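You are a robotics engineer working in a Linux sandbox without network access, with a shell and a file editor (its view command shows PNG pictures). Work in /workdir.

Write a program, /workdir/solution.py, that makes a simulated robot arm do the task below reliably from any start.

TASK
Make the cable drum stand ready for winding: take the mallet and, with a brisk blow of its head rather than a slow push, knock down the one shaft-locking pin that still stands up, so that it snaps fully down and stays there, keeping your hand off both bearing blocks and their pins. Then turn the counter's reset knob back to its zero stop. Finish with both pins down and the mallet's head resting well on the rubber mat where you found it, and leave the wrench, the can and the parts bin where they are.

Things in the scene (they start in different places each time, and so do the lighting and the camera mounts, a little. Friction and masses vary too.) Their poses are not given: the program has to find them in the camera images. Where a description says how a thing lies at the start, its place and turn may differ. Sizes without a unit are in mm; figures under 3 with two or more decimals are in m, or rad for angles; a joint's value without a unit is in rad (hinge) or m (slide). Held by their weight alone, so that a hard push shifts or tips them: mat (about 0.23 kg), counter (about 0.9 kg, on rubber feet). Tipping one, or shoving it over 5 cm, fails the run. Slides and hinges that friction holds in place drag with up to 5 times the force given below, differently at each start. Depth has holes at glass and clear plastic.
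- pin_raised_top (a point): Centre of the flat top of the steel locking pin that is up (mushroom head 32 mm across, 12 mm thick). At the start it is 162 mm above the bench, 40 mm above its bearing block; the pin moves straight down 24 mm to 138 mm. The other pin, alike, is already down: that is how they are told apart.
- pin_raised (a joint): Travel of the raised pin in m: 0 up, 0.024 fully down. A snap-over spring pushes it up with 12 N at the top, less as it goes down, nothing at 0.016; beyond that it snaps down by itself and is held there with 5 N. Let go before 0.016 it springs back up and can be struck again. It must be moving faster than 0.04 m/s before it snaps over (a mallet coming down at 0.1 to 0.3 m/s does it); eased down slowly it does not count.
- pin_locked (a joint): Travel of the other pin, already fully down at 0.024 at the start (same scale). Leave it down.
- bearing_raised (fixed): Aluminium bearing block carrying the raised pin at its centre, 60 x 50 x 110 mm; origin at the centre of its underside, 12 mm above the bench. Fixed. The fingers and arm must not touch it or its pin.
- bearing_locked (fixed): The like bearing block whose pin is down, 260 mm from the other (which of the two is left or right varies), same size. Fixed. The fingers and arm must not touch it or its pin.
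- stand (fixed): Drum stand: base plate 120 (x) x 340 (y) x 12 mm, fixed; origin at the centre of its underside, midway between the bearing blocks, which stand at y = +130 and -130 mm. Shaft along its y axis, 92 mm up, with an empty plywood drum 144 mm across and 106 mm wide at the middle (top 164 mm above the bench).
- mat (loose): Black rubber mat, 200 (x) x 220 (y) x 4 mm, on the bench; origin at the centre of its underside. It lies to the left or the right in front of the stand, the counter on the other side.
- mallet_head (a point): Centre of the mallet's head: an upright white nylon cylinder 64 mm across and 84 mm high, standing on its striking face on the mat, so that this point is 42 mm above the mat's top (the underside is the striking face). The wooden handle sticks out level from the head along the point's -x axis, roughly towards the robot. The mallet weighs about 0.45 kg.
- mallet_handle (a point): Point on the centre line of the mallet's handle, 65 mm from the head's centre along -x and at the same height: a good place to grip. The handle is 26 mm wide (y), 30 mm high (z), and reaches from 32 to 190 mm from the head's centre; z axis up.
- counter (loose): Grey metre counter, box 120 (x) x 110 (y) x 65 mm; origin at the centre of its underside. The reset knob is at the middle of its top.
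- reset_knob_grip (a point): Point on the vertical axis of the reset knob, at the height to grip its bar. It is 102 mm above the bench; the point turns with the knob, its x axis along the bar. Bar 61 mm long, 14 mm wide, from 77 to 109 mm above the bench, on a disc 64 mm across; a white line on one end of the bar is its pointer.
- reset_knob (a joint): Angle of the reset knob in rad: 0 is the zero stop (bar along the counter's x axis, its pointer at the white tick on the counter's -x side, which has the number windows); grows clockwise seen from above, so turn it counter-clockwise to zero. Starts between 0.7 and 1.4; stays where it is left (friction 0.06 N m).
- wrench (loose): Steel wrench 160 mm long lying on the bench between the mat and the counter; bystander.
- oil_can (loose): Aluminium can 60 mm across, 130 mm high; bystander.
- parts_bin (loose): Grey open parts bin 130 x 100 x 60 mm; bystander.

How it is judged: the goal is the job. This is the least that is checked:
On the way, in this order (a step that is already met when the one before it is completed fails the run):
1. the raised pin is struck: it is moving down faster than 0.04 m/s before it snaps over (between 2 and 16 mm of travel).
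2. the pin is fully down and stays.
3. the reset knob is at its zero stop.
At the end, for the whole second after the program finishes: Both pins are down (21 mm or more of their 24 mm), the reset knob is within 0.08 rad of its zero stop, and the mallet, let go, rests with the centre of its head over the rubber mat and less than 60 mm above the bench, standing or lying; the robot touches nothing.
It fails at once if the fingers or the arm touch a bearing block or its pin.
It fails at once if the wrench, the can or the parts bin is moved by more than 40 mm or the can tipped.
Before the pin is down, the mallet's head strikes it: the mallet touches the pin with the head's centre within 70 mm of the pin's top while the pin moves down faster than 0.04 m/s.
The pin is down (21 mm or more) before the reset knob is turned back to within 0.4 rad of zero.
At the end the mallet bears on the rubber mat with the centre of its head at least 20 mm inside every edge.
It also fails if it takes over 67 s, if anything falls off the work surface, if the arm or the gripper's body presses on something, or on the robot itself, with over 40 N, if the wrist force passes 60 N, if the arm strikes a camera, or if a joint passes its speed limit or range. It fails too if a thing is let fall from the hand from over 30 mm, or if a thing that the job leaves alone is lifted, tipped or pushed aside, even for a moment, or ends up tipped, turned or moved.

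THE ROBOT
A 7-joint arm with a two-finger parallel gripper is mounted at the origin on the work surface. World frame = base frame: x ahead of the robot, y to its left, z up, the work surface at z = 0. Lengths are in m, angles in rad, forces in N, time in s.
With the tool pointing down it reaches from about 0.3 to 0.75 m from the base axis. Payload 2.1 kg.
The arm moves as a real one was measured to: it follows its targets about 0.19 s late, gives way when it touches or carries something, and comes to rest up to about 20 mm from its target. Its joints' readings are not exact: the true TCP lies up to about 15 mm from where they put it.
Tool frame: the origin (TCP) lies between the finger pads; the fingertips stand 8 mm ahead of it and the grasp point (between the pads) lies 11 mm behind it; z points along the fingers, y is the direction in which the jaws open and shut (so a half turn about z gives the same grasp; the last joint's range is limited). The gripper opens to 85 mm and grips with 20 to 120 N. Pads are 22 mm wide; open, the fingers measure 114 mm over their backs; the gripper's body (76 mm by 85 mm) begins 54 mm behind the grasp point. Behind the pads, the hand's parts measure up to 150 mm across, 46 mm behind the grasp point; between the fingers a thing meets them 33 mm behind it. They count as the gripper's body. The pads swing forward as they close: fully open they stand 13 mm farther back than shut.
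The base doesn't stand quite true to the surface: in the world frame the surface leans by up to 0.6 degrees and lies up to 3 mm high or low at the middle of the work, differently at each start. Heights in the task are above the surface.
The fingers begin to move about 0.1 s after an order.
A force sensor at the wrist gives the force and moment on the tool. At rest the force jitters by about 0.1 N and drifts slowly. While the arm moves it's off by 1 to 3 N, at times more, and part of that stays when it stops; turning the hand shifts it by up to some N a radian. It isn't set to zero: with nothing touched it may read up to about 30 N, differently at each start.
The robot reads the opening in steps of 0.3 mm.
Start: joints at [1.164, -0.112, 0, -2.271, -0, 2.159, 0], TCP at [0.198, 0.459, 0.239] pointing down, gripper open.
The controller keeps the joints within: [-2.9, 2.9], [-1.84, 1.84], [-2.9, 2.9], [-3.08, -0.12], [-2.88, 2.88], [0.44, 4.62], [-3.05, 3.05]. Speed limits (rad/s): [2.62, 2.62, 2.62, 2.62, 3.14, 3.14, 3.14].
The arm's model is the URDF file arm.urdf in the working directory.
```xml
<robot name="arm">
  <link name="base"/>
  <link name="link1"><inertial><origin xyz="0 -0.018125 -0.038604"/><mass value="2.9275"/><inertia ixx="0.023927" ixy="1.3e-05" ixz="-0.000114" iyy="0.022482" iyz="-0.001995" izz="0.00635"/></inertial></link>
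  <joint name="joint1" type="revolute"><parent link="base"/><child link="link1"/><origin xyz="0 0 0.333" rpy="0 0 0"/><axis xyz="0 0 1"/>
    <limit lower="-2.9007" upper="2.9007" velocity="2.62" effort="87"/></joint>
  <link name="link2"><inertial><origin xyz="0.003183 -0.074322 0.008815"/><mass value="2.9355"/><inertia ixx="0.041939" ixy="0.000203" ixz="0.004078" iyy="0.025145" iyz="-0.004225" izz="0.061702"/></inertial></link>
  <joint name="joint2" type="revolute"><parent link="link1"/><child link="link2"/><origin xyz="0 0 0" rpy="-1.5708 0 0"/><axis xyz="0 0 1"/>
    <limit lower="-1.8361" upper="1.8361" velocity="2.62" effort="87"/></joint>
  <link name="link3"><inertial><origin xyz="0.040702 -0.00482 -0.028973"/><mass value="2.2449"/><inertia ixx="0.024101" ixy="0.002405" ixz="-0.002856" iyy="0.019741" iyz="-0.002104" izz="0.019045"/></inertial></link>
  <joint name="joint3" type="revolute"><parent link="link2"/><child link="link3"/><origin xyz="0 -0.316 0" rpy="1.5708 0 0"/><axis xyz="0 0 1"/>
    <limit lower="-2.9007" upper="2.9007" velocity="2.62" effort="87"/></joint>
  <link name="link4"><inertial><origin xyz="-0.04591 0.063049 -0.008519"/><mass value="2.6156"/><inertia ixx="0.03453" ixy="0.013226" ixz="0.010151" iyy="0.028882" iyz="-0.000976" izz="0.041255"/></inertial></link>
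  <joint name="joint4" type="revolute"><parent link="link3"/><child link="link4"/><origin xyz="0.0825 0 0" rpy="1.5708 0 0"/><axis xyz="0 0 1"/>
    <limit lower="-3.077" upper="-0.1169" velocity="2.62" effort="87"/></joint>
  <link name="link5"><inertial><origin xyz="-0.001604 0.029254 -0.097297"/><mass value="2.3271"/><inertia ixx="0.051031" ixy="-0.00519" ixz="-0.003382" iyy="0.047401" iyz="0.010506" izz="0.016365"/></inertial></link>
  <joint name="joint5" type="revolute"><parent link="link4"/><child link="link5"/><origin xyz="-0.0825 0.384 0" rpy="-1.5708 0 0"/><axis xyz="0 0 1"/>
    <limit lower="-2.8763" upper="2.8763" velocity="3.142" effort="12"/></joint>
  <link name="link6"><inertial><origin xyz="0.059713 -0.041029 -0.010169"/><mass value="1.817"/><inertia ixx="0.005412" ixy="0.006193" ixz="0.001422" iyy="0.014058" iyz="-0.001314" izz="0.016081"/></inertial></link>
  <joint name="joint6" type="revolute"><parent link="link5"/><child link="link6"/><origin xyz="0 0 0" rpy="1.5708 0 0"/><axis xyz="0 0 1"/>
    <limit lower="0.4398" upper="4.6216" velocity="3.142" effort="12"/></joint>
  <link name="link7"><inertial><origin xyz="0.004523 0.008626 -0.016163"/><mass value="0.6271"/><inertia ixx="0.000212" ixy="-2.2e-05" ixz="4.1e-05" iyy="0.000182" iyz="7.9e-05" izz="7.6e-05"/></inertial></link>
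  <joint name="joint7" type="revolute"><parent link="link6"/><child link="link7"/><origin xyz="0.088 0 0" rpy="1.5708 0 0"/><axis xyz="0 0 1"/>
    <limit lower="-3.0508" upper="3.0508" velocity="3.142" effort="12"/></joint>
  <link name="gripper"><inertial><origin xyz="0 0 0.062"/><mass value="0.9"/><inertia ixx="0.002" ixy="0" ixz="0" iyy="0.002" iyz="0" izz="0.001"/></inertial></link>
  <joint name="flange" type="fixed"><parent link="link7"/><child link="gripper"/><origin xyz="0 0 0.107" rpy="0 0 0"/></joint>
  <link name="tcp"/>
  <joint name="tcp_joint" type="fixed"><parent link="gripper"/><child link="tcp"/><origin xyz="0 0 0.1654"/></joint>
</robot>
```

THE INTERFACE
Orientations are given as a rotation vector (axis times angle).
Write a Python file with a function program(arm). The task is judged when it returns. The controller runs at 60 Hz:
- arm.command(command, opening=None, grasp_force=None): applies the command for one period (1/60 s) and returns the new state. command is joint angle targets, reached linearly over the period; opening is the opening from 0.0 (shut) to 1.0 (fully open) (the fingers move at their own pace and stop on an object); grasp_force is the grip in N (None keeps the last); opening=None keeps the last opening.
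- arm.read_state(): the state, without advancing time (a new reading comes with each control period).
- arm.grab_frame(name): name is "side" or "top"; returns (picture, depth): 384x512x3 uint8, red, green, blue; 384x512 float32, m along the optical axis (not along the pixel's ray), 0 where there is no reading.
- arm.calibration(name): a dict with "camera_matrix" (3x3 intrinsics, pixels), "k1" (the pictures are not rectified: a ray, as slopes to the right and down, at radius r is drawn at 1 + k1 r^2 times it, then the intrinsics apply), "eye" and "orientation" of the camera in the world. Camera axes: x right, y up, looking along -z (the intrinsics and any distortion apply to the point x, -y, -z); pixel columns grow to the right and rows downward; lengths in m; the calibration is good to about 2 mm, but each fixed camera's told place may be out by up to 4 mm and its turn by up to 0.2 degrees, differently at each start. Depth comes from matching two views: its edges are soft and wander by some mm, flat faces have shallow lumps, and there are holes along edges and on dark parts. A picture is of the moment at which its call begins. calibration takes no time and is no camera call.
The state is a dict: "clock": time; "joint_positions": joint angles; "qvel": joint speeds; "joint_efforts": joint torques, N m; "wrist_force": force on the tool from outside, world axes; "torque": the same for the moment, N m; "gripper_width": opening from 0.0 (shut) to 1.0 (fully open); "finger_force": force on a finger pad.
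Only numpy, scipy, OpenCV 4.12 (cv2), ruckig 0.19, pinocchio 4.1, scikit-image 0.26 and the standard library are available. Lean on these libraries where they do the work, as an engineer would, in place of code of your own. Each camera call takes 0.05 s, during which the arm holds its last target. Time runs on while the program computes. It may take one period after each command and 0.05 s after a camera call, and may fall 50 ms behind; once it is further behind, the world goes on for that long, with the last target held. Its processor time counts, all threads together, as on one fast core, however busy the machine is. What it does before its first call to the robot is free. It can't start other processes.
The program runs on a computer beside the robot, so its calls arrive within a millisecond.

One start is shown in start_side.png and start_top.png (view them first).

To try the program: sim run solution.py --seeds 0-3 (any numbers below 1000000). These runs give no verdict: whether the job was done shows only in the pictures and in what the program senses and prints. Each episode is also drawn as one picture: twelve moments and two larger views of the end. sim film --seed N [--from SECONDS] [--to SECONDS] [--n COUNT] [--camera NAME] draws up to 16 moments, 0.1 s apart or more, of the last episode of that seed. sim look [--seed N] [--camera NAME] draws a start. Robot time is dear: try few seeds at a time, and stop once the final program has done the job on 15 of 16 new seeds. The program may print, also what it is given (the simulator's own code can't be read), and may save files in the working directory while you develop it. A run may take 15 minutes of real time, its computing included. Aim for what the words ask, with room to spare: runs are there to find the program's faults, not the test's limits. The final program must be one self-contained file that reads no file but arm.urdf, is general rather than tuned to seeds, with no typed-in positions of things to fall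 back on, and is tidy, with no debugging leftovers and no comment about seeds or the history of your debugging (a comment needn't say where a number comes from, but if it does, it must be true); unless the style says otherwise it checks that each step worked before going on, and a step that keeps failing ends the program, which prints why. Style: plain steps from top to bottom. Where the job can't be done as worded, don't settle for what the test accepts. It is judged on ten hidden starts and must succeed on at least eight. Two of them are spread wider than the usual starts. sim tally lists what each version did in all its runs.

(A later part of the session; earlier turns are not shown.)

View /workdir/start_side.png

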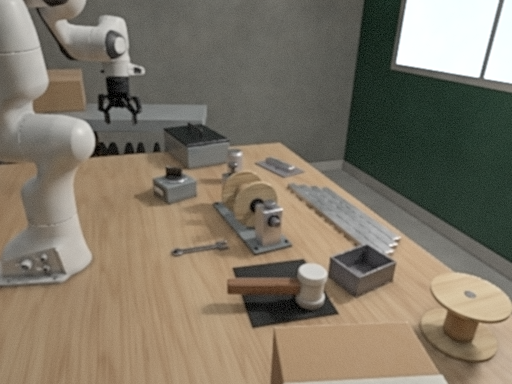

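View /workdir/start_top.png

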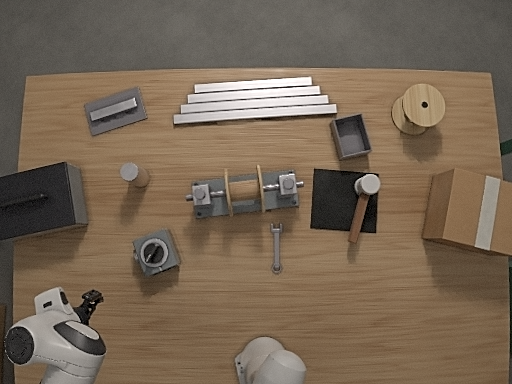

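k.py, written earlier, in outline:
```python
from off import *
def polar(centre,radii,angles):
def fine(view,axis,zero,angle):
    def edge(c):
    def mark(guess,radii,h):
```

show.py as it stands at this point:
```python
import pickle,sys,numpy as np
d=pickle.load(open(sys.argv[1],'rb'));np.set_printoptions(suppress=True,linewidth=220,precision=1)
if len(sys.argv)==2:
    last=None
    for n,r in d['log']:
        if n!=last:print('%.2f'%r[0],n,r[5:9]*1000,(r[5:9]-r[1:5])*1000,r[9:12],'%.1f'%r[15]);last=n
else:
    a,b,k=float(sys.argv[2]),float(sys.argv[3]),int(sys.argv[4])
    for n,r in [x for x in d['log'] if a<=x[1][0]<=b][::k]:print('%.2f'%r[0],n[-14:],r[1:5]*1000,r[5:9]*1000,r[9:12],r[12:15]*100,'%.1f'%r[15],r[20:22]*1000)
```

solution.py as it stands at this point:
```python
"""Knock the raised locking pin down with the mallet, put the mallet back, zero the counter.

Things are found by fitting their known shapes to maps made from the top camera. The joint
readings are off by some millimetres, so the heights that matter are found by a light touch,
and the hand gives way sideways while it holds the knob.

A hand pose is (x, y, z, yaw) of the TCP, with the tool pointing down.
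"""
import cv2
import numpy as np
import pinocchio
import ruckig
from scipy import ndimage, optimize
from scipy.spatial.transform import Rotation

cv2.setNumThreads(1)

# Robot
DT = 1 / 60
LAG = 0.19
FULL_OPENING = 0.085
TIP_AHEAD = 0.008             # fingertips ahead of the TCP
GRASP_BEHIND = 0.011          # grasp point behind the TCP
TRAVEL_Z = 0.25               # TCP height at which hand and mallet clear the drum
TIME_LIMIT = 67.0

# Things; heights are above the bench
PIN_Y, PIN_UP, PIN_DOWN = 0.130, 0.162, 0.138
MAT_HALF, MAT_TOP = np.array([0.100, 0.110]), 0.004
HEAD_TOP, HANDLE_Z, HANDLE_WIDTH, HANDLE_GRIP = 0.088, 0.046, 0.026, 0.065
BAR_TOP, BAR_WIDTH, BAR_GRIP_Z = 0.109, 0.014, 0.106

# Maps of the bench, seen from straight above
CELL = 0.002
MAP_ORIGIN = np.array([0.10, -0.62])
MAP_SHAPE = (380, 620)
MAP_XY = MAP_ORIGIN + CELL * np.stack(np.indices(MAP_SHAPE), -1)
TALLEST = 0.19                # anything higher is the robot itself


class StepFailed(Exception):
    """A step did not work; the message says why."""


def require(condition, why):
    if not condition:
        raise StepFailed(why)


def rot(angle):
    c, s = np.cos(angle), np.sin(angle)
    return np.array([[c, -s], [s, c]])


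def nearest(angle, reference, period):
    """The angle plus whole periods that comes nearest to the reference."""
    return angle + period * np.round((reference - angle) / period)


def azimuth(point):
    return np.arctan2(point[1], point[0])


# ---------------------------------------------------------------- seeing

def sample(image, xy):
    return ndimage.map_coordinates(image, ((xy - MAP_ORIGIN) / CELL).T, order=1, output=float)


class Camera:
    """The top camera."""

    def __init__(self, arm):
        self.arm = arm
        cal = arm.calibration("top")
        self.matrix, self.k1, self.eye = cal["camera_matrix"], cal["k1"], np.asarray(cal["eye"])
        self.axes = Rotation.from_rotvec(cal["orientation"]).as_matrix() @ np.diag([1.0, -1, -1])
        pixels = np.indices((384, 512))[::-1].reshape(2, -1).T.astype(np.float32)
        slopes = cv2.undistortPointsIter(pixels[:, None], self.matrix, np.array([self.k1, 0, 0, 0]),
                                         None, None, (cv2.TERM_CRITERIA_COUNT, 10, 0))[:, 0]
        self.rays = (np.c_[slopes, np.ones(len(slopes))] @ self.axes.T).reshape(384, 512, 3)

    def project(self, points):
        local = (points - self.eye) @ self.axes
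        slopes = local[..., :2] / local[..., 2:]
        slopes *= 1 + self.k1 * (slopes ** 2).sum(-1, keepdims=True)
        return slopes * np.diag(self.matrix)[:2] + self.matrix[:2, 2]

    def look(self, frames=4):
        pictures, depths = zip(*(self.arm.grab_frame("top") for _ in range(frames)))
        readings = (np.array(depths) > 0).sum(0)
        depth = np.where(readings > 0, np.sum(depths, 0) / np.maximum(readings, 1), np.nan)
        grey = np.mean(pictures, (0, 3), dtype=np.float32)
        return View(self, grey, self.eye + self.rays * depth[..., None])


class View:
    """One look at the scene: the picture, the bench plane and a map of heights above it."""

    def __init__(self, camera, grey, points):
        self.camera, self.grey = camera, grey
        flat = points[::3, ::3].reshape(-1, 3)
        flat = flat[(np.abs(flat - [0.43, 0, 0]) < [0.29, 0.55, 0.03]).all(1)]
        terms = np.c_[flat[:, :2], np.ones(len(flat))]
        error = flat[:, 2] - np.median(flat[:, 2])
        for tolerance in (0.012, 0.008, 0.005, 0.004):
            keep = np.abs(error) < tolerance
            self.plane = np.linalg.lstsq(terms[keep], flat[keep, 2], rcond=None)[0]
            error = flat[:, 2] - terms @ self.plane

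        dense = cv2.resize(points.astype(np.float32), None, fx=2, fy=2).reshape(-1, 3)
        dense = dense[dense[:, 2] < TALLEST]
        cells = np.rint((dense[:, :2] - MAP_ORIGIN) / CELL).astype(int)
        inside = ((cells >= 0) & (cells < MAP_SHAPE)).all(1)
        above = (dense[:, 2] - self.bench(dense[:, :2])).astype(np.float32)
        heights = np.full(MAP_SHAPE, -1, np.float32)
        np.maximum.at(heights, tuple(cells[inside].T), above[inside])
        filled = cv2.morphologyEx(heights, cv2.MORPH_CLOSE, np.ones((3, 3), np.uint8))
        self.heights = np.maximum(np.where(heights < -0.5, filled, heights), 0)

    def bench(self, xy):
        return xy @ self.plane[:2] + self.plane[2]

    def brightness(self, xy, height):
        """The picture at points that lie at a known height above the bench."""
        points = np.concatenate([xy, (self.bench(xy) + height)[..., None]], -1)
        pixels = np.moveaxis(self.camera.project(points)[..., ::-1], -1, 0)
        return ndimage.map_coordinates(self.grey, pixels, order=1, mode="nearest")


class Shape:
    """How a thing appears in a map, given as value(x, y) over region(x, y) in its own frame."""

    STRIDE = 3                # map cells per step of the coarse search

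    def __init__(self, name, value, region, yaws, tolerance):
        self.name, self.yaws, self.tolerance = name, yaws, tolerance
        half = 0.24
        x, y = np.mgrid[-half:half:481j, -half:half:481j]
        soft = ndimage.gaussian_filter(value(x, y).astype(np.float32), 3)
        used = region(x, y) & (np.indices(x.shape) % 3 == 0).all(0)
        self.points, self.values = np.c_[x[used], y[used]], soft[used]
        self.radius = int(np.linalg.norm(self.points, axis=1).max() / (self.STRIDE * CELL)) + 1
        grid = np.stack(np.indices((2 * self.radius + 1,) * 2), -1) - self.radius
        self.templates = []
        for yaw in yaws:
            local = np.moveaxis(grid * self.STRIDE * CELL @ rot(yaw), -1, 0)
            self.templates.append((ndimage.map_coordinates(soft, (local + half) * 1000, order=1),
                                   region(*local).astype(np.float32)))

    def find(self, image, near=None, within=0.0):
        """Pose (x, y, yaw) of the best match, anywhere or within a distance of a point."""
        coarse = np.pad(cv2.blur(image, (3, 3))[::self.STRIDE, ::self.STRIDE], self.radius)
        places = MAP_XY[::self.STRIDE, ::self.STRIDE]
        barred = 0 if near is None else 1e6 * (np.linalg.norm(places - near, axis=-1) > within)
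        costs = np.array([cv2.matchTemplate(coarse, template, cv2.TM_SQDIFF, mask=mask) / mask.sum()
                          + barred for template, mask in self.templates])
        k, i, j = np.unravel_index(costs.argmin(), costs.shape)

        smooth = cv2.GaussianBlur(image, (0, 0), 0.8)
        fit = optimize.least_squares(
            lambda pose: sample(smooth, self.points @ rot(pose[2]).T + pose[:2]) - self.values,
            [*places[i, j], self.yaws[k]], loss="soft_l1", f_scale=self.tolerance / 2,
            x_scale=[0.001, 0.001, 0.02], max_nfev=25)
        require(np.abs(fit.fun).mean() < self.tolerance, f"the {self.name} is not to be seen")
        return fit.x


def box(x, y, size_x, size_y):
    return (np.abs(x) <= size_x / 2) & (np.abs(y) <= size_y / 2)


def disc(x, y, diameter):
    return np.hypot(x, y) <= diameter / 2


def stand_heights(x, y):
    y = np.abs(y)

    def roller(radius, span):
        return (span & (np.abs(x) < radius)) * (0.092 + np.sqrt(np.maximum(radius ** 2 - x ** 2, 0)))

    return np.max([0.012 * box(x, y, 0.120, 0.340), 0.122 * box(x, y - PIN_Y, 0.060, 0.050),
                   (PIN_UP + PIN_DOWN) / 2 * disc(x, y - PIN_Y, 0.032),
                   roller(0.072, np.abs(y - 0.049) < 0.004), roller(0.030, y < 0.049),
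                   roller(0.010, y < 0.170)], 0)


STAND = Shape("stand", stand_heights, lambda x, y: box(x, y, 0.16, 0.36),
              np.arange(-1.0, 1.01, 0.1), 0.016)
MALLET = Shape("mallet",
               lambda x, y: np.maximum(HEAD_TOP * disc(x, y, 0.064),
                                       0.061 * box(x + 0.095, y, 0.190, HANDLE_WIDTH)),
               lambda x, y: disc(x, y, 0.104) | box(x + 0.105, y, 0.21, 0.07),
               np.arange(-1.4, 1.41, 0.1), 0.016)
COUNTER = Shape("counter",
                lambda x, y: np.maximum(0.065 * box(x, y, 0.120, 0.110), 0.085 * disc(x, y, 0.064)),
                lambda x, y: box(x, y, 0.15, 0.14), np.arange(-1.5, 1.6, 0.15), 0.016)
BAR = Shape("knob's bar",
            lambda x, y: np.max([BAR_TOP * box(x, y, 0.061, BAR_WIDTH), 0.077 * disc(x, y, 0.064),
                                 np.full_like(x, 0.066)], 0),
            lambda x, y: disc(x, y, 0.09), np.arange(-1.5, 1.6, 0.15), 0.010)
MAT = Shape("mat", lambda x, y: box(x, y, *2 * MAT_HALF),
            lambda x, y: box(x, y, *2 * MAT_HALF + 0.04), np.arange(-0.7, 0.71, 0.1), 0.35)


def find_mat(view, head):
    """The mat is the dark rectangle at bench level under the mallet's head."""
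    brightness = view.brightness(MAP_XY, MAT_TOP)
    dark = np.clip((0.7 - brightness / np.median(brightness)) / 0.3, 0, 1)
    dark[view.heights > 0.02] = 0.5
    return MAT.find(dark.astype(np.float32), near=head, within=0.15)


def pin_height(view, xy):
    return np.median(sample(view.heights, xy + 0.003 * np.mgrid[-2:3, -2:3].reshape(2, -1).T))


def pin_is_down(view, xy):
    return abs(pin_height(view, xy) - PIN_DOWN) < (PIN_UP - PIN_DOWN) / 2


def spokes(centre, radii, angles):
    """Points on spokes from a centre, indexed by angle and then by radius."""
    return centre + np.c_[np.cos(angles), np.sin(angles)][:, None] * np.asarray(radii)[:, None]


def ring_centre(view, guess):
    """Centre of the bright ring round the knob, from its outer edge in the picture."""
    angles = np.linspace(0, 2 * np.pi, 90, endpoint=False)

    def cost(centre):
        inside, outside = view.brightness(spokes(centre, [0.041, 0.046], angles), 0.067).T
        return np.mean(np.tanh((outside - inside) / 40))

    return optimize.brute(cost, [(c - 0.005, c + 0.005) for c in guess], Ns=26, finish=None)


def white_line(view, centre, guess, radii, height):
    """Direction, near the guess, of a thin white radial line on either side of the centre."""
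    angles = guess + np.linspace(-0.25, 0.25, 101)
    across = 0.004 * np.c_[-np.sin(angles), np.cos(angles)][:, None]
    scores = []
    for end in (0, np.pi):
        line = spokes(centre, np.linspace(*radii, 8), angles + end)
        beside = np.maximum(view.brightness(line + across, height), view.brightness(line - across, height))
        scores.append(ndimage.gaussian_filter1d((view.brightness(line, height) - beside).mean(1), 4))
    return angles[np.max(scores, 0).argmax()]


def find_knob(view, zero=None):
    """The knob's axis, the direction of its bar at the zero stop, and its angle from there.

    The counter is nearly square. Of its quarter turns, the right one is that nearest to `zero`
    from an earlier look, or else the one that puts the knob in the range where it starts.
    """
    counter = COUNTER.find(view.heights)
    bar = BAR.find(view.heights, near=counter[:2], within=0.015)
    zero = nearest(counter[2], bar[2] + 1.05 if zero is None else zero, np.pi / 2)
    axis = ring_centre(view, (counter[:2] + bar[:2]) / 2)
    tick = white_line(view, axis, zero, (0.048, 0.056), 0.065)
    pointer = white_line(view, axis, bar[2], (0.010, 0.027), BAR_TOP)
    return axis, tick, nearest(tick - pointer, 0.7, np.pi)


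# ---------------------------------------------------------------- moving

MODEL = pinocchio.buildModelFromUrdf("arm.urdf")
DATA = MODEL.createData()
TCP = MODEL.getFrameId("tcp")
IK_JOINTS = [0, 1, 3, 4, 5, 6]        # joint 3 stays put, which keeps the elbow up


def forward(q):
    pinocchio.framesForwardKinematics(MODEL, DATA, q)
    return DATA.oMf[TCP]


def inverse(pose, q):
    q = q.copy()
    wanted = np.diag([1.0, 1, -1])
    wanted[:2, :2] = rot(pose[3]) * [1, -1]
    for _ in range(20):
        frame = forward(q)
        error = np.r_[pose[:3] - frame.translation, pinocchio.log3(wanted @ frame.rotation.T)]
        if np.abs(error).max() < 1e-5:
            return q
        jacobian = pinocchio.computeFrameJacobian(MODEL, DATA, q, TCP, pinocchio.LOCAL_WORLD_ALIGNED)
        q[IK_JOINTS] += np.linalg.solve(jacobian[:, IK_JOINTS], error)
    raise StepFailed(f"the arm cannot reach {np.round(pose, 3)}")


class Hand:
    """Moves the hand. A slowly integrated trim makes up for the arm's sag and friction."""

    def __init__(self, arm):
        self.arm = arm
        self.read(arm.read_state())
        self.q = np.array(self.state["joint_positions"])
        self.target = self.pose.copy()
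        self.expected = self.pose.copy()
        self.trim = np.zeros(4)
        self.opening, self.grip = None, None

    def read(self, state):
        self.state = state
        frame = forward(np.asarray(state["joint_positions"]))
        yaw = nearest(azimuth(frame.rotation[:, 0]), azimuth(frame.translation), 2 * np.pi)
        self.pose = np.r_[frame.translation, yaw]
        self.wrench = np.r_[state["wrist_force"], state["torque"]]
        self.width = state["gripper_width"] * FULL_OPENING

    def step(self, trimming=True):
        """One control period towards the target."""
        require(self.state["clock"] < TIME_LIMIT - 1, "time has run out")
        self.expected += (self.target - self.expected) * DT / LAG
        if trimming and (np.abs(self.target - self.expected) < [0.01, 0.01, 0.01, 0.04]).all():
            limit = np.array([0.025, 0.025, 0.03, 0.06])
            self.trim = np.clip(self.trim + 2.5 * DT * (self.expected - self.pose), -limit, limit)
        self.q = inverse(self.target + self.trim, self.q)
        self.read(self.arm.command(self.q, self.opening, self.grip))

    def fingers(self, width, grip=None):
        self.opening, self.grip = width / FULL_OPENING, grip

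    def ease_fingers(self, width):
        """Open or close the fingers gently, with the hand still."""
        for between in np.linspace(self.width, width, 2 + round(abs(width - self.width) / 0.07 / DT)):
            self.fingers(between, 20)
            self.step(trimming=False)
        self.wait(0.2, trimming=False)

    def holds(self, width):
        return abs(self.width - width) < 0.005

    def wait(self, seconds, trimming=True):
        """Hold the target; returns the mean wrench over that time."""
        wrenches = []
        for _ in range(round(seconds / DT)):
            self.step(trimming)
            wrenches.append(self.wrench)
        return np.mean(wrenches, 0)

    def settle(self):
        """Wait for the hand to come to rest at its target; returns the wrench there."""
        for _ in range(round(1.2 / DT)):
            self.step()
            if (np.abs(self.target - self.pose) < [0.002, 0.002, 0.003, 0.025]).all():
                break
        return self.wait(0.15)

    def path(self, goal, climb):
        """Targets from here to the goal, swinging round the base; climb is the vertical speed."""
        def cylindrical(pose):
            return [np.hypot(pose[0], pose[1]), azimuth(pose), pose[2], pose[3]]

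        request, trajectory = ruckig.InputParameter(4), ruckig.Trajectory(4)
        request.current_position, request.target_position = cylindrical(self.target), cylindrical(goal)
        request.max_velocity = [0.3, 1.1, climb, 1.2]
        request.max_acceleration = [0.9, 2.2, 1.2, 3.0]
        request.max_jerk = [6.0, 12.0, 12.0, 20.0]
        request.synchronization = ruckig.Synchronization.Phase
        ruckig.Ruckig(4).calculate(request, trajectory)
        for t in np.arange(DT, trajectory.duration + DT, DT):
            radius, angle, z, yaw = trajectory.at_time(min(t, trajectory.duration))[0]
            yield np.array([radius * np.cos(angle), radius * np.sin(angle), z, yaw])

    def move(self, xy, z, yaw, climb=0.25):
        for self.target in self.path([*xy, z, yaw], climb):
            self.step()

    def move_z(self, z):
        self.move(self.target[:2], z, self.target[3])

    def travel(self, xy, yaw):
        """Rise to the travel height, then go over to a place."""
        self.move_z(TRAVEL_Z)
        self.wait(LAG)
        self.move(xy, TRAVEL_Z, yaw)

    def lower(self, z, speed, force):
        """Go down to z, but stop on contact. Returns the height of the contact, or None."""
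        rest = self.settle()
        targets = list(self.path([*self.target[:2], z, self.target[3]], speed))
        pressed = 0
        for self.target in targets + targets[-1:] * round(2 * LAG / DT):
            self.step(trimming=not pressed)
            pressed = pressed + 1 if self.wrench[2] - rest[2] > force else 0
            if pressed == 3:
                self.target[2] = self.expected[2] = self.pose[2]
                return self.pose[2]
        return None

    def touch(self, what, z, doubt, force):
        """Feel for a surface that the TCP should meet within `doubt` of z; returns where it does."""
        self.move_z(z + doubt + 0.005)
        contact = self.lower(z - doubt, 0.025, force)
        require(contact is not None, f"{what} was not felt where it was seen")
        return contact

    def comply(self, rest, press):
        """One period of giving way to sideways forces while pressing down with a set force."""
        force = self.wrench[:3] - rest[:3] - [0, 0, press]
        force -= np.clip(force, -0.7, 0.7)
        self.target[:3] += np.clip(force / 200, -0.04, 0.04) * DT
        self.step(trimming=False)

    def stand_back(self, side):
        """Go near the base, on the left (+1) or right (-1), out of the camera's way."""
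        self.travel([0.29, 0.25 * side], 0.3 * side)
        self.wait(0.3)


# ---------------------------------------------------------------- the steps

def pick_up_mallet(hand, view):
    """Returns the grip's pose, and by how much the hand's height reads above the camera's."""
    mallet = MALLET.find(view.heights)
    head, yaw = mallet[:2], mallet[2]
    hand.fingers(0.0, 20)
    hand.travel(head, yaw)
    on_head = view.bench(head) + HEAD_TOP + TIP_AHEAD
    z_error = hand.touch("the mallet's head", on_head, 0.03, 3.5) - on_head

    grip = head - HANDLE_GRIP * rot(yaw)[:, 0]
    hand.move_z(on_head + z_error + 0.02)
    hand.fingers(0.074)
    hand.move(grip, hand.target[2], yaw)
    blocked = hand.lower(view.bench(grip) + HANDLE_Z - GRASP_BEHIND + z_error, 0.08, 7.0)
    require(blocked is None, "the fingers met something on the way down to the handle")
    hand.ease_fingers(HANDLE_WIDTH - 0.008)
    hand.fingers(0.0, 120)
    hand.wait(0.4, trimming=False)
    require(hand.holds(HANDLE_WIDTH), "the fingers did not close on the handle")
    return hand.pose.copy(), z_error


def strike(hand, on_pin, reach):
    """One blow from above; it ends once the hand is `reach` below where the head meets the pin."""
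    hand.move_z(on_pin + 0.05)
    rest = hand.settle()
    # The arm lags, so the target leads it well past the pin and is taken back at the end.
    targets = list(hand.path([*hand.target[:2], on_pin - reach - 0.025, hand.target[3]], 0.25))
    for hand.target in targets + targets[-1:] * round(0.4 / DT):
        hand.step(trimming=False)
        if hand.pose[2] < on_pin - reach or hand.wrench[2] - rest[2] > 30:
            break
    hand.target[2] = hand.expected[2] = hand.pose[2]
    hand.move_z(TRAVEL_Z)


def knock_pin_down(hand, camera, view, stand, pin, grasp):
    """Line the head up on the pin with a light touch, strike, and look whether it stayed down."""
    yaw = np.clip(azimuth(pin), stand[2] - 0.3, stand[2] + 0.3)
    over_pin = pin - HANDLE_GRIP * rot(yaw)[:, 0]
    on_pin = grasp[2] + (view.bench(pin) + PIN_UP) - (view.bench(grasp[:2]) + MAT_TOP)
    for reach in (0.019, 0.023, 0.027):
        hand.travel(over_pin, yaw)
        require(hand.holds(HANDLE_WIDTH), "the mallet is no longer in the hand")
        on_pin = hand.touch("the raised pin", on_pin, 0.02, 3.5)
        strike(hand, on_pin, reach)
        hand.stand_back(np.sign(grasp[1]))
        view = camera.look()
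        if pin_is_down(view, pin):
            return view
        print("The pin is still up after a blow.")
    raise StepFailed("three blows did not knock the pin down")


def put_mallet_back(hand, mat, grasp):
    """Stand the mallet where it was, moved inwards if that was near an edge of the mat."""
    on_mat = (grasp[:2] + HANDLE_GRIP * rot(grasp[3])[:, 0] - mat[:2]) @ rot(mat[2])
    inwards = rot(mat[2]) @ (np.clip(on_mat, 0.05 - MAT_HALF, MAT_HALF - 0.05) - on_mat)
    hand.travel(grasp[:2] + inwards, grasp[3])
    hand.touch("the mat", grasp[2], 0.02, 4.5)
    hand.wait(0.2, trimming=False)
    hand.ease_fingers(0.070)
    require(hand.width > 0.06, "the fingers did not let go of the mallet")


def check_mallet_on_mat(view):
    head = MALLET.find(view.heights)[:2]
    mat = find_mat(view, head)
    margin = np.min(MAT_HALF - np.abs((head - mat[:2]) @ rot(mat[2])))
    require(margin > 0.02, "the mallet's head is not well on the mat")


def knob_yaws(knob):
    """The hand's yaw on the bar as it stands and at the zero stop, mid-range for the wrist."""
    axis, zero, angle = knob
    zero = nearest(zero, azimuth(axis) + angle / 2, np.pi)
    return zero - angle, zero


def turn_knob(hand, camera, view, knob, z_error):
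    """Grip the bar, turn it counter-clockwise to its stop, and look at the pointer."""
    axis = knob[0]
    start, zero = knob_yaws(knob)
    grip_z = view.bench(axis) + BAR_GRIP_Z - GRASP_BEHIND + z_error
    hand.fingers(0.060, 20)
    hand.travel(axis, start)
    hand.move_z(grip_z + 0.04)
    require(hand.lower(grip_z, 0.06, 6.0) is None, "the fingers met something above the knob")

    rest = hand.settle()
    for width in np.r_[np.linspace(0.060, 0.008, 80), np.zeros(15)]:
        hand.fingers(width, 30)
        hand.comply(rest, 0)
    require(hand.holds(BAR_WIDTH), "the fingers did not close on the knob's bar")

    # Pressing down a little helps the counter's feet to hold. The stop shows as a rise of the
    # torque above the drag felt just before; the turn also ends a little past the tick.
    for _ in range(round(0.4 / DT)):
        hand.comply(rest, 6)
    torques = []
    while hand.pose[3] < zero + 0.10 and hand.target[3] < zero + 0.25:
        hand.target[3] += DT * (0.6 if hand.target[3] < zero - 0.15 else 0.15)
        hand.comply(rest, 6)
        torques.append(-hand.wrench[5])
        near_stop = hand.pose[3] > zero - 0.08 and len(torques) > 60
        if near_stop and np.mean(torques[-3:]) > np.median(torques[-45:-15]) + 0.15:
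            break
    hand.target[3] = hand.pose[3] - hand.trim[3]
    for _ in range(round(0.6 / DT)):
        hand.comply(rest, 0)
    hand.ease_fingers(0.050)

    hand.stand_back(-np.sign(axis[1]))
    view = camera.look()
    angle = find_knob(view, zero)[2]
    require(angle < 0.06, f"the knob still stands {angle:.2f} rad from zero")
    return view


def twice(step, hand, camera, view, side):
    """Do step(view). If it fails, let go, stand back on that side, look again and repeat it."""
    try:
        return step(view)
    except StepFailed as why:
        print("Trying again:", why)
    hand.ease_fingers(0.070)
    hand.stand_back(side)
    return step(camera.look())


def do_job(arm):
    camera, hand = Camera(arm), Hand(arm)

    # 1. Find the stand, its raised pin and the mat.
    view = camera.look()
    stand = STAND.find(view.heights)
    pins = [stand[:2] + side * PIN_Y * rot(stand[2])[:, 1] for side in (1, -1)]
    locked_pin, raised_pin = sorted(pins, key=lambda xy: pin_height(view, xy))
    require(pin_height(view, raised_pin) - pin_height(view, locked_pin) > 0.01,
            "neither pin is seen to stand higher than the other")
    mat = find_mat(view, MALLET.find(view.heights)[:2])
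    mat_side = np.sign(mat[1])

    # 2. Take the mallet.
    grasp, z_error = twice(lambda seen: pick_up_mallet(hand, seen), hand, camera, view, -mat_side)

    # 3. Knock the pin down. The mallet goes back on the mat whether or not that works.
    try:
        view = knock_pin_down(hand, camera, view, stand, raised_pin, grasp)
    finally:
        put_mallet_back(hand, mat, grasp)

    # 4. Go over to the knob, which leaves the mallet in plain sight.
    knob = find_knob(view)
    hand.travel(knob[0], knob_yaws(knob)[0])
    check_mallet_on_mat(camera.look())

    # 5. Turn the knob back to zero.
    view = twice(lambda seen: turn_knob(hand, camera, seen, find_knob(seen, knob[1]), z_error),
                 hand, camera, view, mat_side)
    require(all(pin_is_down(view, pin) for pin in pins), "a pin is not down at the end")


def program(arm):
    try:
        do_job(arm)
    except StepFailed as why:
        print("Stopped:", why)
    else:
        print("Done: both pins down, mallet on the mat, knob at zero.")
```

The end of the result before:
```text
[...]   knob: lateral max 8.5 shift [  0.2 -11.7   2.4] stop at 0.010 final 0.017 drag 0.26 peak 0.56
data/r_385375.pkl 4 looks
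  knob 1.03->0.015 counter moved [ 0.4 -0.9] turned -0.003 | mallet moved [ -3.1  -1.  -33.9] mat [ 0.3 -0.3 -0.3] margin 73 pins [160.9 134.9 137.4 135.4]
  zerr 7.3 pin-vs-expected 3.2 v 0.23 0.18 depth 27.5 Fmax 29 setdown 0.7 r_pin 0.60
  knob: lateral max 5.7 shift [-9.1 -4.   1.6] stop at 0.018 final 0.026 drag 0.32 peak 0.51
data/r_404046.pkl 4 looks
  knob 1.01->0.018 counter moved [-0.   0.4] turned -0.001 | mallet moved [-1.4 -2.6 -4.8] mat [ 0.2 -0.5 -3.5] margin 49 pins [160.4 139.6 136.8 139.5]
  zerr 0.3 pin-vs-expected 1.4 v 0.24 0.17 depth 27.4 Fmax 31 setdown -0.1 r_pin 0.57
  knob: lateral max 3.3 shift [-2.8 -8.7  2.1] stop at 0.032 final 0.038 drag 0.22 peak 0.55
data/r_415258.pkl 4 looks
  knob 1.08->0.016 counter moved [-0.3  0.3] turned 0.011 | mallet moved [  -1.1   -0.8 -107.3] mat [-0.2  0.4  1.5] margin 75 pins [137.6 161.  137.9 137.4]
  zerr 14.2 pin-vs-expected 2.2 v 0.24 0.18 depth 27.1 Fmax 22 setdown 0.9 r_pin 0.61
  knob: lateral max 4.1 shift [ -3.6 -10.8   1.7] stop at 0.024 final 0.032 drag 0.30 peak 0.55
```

```bash
cd /workdir; python - <<'E'
from k import *
rows=[]
for p in('data/r_401818.pkl','data/r_415258.pkl'):
    d=pickle.load(open(p,'rb'));cam=Camera(Fake(d['cal'],d['frames']));V=[cam.look() for _ in range(4)]
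    k0=find_knob(V[0]);k=find_knob(V[3],k0[1]);m=MALLET.find(V[0].heights)
    g=np.stack(np.mgrid[-.2:.06:.001,-.13:.13:.001],-1)
    ms=[]
    for v in(V[0],V[2]):
        im=cv2.cvtColor(v.brightness(g@rot(m[2]).T+m[:2],.061).clip(0,255).astype('u1'),cv2.COLOR_GRAY2BGR)[:260,:260];im[::4,130]=(0,0,255);ms.append(im)
    rows.append(np.hstack([tile(V[3],k[0],k[1],.066)[:260,:260],tile(V[3],k[0],k[1],.109)[:260,:260]]+ms))
cv2.imwrite('t.png',cv2.resize(np.vstack(rows),None,fx=1.5,fy=1.5))
E
python show.py data/r_401818.pkl | sed -n 12,18p;python show.py data/r_401818.pkl | grep put_m;  python show.py data/r_401818.pkl 9.3 11.6 5
```

View /workdir/t.png

```text
8.28 twice/<lambda>/pick_up_mallet/lower [ 339.1 -257.2  123.1  227.3] [ 1.3  0.2  0.7 -0.6] [ 0.8 -7.8 -3.7] 74.0
9.84 twice/<lambda>/pick_up_mallet/ease_fingers [ 332.5 -252.9   42.7  228.1] [-5.4  4.5  0.8  0.2] [ 0.8 -7.7 -3.4] 74.0
10.68 twice/<lambda>/pick_up_mallet/ease_fingers/wait [ 337.  -257.    45.1  226.9] [-0.8  0.4  3.2 -1.1] [-0.6 -8.3 -2.2] 28.9
10.88 twice/<lambda>/pick_up_mallet/wait [ 337.  -257.2   45.1  226.7] [-0.8  0.3  3.2 -1.2] [ -3.2 -12.3   3.8] 26.3
11.28 knock_pin_down/travel/move_z/move [ 337.3 -257.7   45.4  228.6] [-0.6 -0.3  3.4  0.7] [-2.3 -6.6  0.5] 25.7
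12.43 knock_pin_down/travel/wait [ 342.8 -260.5  227.9  229.8] [  5.   -3.  -22.1   1.9] [ 0.9 -8.2 -5. ] 25.7
12.61 knock_pin_down/travel/move [ 341.9 -259.7  240.8  230. ] [ 4.1 -2.3 -9.2  2.1] [ 0.8 -7.4 -6.2] 25.7
22.41 put_mallet_back/travel/wait [ 290.8 -246.2  249.8 -313.3] [  0.8   3.8  -0.2 -13.3] [ 0.9 -7.6 -7.2] 25.7
22.59 put_mallet_back/travel/move [ 290.8 -246.2  249.8 -309.2] [ 0.8  3.8 -0.2 -9.3] [ 0.9 -7.6 -6.9] 25.7
23.61 put_mallet_back/touch/move_z/move [ 325.8 -251.5  250.   199.1] [-11.5   6.2  -0.  -29.6] [ 1.3 -7.9 -7.1] 25.7
24.64 put_mallet_back/touch/lower/settle [ 332.6 -256.    85.1  225. ] [-4.7  1.7 14.7 -3.7] [ 0.8 -7.6 -9.2] 25.7
25.12 put_mallet_back/touch/lower/settle/wait [ 335.8 -257.8   71.5  226.9] [-1.4 -0.1  1.1 -1.8] [ 1.2 -7.8 -7.1] 25.7
25.27 put_mallet_back/touch/lower [ 338.1 -258.8   72.9  228.1] [ 0.8 -1.1  2.5 -0.6] [ 1.2 -7.8 -6.8] 25.7
26.39 put_mallet_back/wait [ 337.2 -257.8   46.6  229.1] [-0.1 -0.  -0.   0.4] [-4.7 -7.1  2. ] 25.7
26.59 put_mallet_back/ease_fingers [ 337.2 -257.8   46.7  229. ] [-0.1 -0.1  0.1  0.3] [-4.6 -7.   1.7] 25.7
27.26 put_mallet_back/ease_fingers/wait [ 339.6 -259.2   47.4  230.6] [ 2.3 -1.4  0.8  2. ] [ 0.9 -7.9 -3.6] 63.7
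9.31 p_mallet/lower [ 337.8 -257.4   45.1  227.9] [ 333.  -253.    66.   227.7] [ 1.1 -7.6 -3.7] [ -4.6   3.7 -12.9] 74.0 [-9.4  6.8]
9.39 p_mallet/lower [ 337.8 -257.4   42.   227.9] [ 333.  -253.1   59.5  227.6] [ 0.7 -7.8 -3.9] [ -4.5   3.5 -12.5] 74.0 [-9.5  6.6]
9.47 p_mallet/lower [ 337.8 -257.4   41.9  227.9] [ 332.8 -253.    53.1  227.7] [ 0.9 -7.9 -3.8] [ -5.4   3.3 -12.6] 74.0 [-10.1   6.8]
9.56 p_mallet/lower [ 337.8 -257.4   41.9  227.9] [ 332.3 -252.7   48.   227.9] [ 1.2 -7.5 -3.7] [ -5.1   3.7 -12.3] 74.0 [-11.5   7.6]
9.64 p_mallet/lower [ 337.8 -257.4   41.9  227.9] [ 331.9 -252.5   44.6  227.9] [ 0.9 -7.9 -3.9] [ -4.7   3.9 -12.5] 74.0 [-12.5   8.2]
9.72 p_mallet/lower [ 337.8 -257.4   41.9  227.9] [ 331.8 -252.4   42.9  228. ] [ 1.1 -7.9 -3.8] [ -4.8   3.9 -13.2] 74.0 [-12.7   8.3]
9.81 p_mallet/lower [ 337.8 -257.4   41.9  227.9] [ 332.1 -252.7   42.6  228.1] [ 0.9 -7.8 -3.5] [ -4.1   5.5 -12.3] 74.0 [-12.3   8. ]
9.89 t/ease_fingers [ 337.8 -257.4   41.9  227.9] [ 333.1 -253.4   43.1  228.2] [ 1.  -7.9 -3.5] [ -4.7   4.  -12.6] 74.0 [-10.9   7. ]
9.97 t/ease_fingers [ 337.8 -257.4   41.9  227.9] [ 334.5 -254.5   43.8  228.2] [ 1.  -7.7 -3.7] [ -6.3   2.8 -12.7] 72.3 [-8.8  5.3]
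10.06 t/ease_fingers [ 337.8 -257.4   41.9  227.9] [ 335.5 -255.1   44.3  228.2] [ 1.1 -7.8 -3.5] [ -5.7   3.5 -12.2] 66.6 [-7.5  4.4]
10.14 t/ease_fingers [ 337.8 -257.4   41.9  227.9] [ 335.8 -255.4   44.3  228.2] [ 1.1 -7.9 -3.5] [ -4.7   3.4 -13.1] 60.8 [-7.2  4.1]
10.22 t/ease_fingers [ 337.8 -257.4   41.9  227.9] [ 335.9 -255.5   44.3  228.3] [ 1.  -7.8 -3.6] [ -4.5   4.4 -13.2] 55.1 [-7.3  4.1]
10.31 t/ease_fingers [ 337.8 -257.4   41.9  227.9] [ 335.9 -255.5   44.2  228.2] [ 0.9 -8.7 -3.2] [-19.8   3.8 -12.2] 49.4 [-7.3  4.2]
10.39 t/ease_fingers [ 337.8 -257.4   41.9  227.9] [ 336.3 -255.9   44.5  228.1] [ 0.7 -8.9 -3.1] [-30.9  11.9 -13.6] 43.7 [-6.5  3.5]
10.47 t/ease_fingers [ 337.8 -257.4   41.9  227.9] [ 336.7 -256.2   44.8  228.1] [ 0.8 -8.8 -3. ] [-29.7  14.1 -13.2] 38.0 [-5.8  3. ]
10.56 t/ease_fingers [ 337.8 -257.4   41.9  227.9] [ 337.  -256.4   44.9  228.1] [ 0.8 -8.7 -3. ] [-27.8  12.7 -13.4] 32.3 [-5.5  2.7]
10.64 t/ease_fingers [ 337.8 -257.4   41.9  227.9] [ 337.1 -256.9   45.1  227.3] [-1.4 -8.7 -1. ] [-27.2  66.8 -21. ] 28.9 [-4.7  2.2]
10.72 e_fingers/wait [ 337.8 -257.4   41.9  227.9] [ 337.  -257.    45.1  226.9] [-0.6 -8.1 -2. ] [-24.1  39.4 -18.5] 28.9 [-4.7  2.2]
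10.81 e_fingers/wait [ 337.8 -257.4   41.9  227.9] [ 337.  -257.    45.1  226.8] [-0.8 -8.1 -1.9] [-25.7  40.2 -18.7] 28.9 [-4.8  2.2]
10.89 up_mallet/wait [ 337.8 -257.4   41.9  227.9] [ 337.2 -257.7   45.4  226.6] [-1.  -5.8  0.7] [69.8 52.4  1.7] 25.7 [-3.5  1.3]
10.97 up_mallet/wait [ 337.8 -257.4   41.9  227.9] [ 337.3 -257.7   45.4  228.4] [-2.  -6.7  0.7] [14.6 77.  -8.2] 25.7 [-3.4  1.2]
11.06 up_mallet/wait [ 337.8 -257.4   41.9  227.9] [ 337.3 -257.7   45.4  228.6] [-2.2 -6.6  0.6] [17.5 81.1 -8.4] 25.7 [-3.4  1.2]
11.14 up_mallet/wait [ 337.8 -257.4   41.9  227.9] [ 337.3 -257.7   45.4  228.6] [-2.  -6.6  0.5] [17.7 79.  -7.9] 25.7 [-3.4  1.2]
11.22 up_mallet/wait [ 337.8 -257.4   41.9  227.9] [ 337.2 -257.7   45.4  228.6] [-2.2 -6.7  0.5] [17.7 79.8 -8. ] 25.7 [-3.5  1.2]
11.31 el/move_z/move [ 337.8 -257.4   42.2  227.9] [ 337.3 -257.7   45.4  228.6] [-2.1 -6.6  0.5] [18.  80.7 -8.3] 25.7 [-3.4  1.2]
11.39 el/move_z/move [ 337.8 -257.4   46.6  227.9] [ 337.3 -257.8   45.4  228.6] [-2.  -6.6  0.5] [17.6 80.1 -8.2] 25.7 [-3.3  1.1]
11.47 el/move_z/move [ 337.8 -257.4   59.1  227.9] [ 337.3 -257.7   45.4  228.6] [-2.2 -6.7  0.5] [18.6 80.1 -8.2] 25.7 [-3.4  1.2]
11.56 el/move_z/move [ 337.8 -257.4   78.4  227.9] [ 337.4 -257.7   45.7  228.8] [ 0.8 -7.1 -5.7] [13.1 12.1 -7.6] 25.7 [-3.1  1. ]
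```

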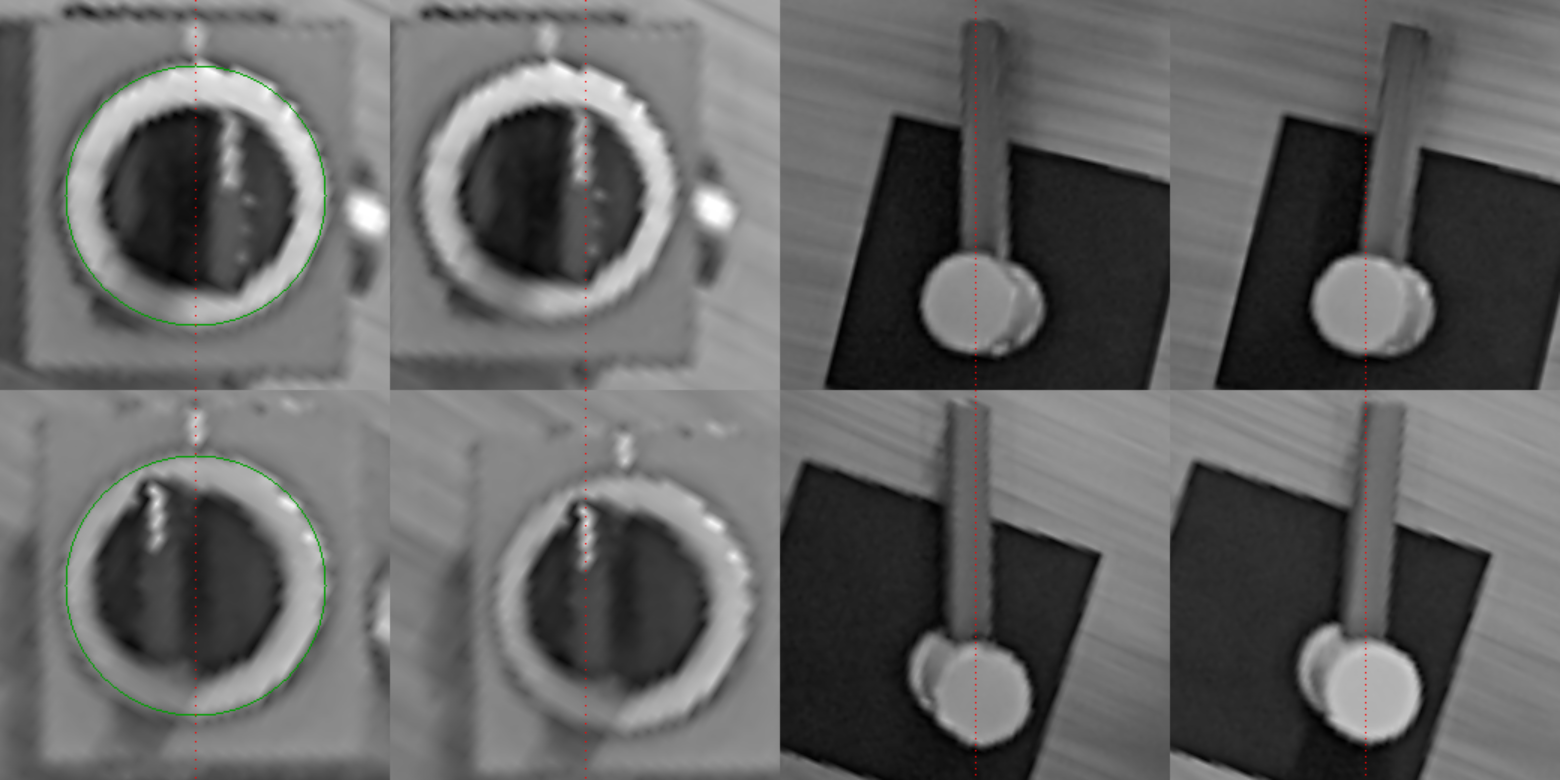

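```bash
cd /workdir; python - <<'E'
s=open('solution.py').read()
def rep(a,b):
    global s
    assert s.count(a)==1,a
    s=s.replace(a,b)
rep('''    def comply(self''','''    def centre_on(self, thickness):
        """Close slowly until one pad touches the thing between them, then move over its middle."""
        rest = self.settle()
        along, across = rot(self.target[3]).T
        moments = []
        for width in np.arange(self.width, thickness, -0.045 * DT):
            self.fingers(width, 20)
            self.step(trimming=False)
            # A light push on a pad shows better in the wrist's moment than in its force.
            moments.append((self.wrench[3:5] - rest[3:5]) @ along)
            if np.abs(moments[-2:]).min() > 0.07:
                side = np.sign(moments[-1])
                self.wait(0.1, trimming=False)
                middle = self.pose[:2] + side * across * (self.width - thickness) / 2
                self.move(middle, self.target[2], self.target[3])
                return self.settle()
        return rest

    def comply(self''')
rep('''    hand.fingers(0.074)
''','''    hand.fingers(0.080)
''')
rep('''    hand.ease_fingers(HANDLE_WIDTH - 0.008)
''','''    hand.centre_on(HANDLE_WIDTH)
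    hand.ease_fingers(HANDLE_WIDTH - 0.008)
''')
rep('''    """Returns the grip's pose, and by how much the hand's height reads above the camera's."""''',
'''    """Returns the hand's pose at the grip, the head's place in the hand's frame, and by how
    much the hand's height reads above the camera's."""''')
rep("    return hand.pose.copy(), z_error","    return hand.pose.copy(), (head - hand.pose[:2]) @ rot(hand.pose[3]), z_error")
rep("def knock_pin_down(hand, camera, view, stand, pin, grasp):","def knock_pin_down(hand, camera, view, stand, pin, grasp, head_in_hand):")
rep("pin - HANDLE_GRIP * rot(yaw)[:, 0]","pin - rot(yaw) @ head_in_hand")
rep("def put_mallet_back(hand, mat, grasp):","def put_mallet_back(hand, mat, grasp, head_in_hand):")
rep("HANDLE_GRIP * rot(grasp[3])[:, 0]","rot(grasp[3]) @ head_in_hand")
rep('''    grasp, z_error = twice(lambda seen: pick_up_mallet(hand, seen), hand, camera, view, -mat_side)''',
'''    grasp, head_in_hand, z_error = twice(lambda seen: pick_up_mallet(hand, seen),
                                         hand, camera, view, -mat_side)''')
rep("raised_pin, grasp)","raised_pin, grasp, head_in_hand)")
rep("        put_mallet_back(hand, mat, grasp)","        put_mallet_back(hand, mat, grasp, head_in_hand)")
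rep("hand.fingers(0.060, 20)","hand.fingers(0.068, 20)")
rep('''    rest = hand.settle()
    for width in np.r_[np.linspace(0.060, 0.008, 80), np.zeros(15)]:
''','''    rest = hand.centre_on(BAR_WIDTH)
    for width in np.r_[np.arange(hand.width, 0.008, -0.045 * DT), np.zeros(15)]:
''')
rep('''        torques.append(-hand.wrench[5])
        near_stop = hand.pose[3] > zero - 0.08 and len(torques) > 60
        if near_stop and np.mean(torques[-3:]) > np.median(torques[-45:-15]) + 0.15:
''','''        torques.append(rest[5] - hand.wrench[5])
        drag = np.median(torques[-45:-15]) if len(torques) > 60 else KNOB_MAX_DRAG
        if hand.pose[3] > zero - 0.08 and np.mean(torques[-3:]) > drag + 0.15:
''')
rep("0.109, 0.014, 0.106\n","0.109, 0.014, 0.106\nKNOB_MAX_DRAG = 0.3           # N m\n")
open('solution.py','w').write(s)
s=open('summ.py').read()
rep("        c=sel(","        for w in('pick_up_mallet','turn_knob'):\n            q=sel(lambda n:w+'/centre_on' in n);print('  centre',w,(q[-1,5:7]-q[0,5:7])*1e3,'w %.1f'%q[-1,15],end='')\n        print('  grip w %.1f'%g[15])\n        c=sel(")
open('summ.py','w').write(s)
E
cat solution.py dbg_tail.py > dbg.py; sim run dbg.py --seeds 4-7 | grep -v drawn | tee out.txt; python summ.py $(grep -o 'data/r_.*pkl' out.txt)
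```

```text
seed 4: ran (47.39 s, 1.14 s of it while the program computed)
  peaks (forces smoothed over 0.04 s; joint_speed as a share of its limit): {'wrist_N': 15.91, 'joint_speed': 0.44}
  printed:
    Done: both pins down, mallet on the mat, knob at zero.
    data/r_415258.pkl
seed 5: ran (45.29 s, 1.11 s of it while the program computed)
  peaks (forces smoothed over 0.04 s; joint_speed as a share of its limit): {'wrist_N': 11.1, 'joint_speed': 0.43}
  printed:
    Done: both pins down, mallet on the mat, knob at zero.
    data/r_394544.pkl
seed 6: ran (45.12 s, 1.15 s of it while the program computed)
  peaks (forces smoothed over 0.04 s; joint_speed as a share of its limit): {'wrist_N': 10.03, 'joint_speed': 0.44}
  printed:
    Done: both pins down, mallet on the mat, knob at zero.
    data/r_395863.pkl
seed 7: ran (48.39 s, 1.11 s of it while the program computed)
  peaks (forces smoothed over 0.04 s; joint_speed as a share of its limit): {'wrist_N': 10.89, 'joint_speed': 0.43}
  printed:
    Done: both pins down, mallet on the mat, knob at zero.
    data/r_370997.pkl
4 run
data/r_415258.pkl 4 looks
  knob 1.08->-0.010 counter moved [-0.6  0.4] turned 0.017 | mallet moved [ -2.7  -1.4 -49.5] mat [-0.3  0.4  1.6] margin 75 pins [137.6 161.  137.7 137.8]
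  zerr 14.2 pin-vs-expected 2.5 v 0.23 0.18 depth 27.0 Fmax 29 setdown 1.0 r_pin 0.61
  centre pick_up_mallet [ 8.1 -1.3] w 36.6  centre turn_knob [-0.9 -6. ] w 21.4  grip w 24.3
  knob: lateral max 3.1 shift [-1.  -6.9  0.1] stop at 0.023 final 0.032 drag 0.30 peak 0.53
data/r_394544.pkl 4 looks
  knob 0.85->0.001 counter moved [0.  0.4] turned 0.023 | mallet moved [ -2.2  -4.5 -45.4] mat [-0.  -0.8 -1.8] margin 73 pins [158.6 135.8 135.7 135.8]
  zerr 2.2 pin-vs-expected 3.3 v 0.22 0.17 depth 27.9 Fmax 18 setdown -0.3 r_pin 0.61
  centre pick_up_mallet [3.  3.5] w 31.7  centre turn_knob [ 1.8 -4.4] w 15.4  grip w 24.3
  knob: lateral max 5.3 shift [-5.7 -7.  -0. ] stop at 0.029 final 0.035 drag -0.25 peak 0.08
data/r_395863.pkl 4 looks
  knob 0.78->0.032 counter moved [ 1.6 -0.4] turned 0.009 | mallet moved [ -0.9  -1.6 -28.8] mat [-0.4 -0.6  0.1] margin 73 pins [161.4 137.3 136.6 137.4]
  zerr 7.4 pin-vs-expected 1.4 v 0.24 0.18 depth 27.6 Fmax 15 setdown -0.5 r_pin 0.58
  centre pick_up_mallet [3.8 4. ] w 31.7  centre turn_knob [ 1.7 -4. ] w 17.7  grip w 24.3
  knob: lateral max 4.9 shift [-5.5 -4.8  0.1] stop at -0.001 final 0.006 drag 0.15 peak 0.51
data/r_370997.pkl 4 looks
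  knob 0.98->-0.067 counter moved [-1.2 -0.5] turned 0.104 | mallet moved [1.6 1.6 2.9] mat [-0.1  0.  -0.6] margin 58 pins [138.6 162.4 137.9 136.9]
  zerr 5.4 pin-vs-expected 3.2 v 0.23 0.17 depth 27.4 Fmax 23 setdown -0.9 r_pin 0.62
  centre pick_up_mallet [ 3.3 -4. ] w 26.9  centre turn_knob [8.5 4.4] w 26.9  grip w 24.3
  knob: lateral max 4.0 shift [ 1.1 -0.7 -0.9] stop at 0.107 final 0.118 drag 0.25 peak 0.40
```

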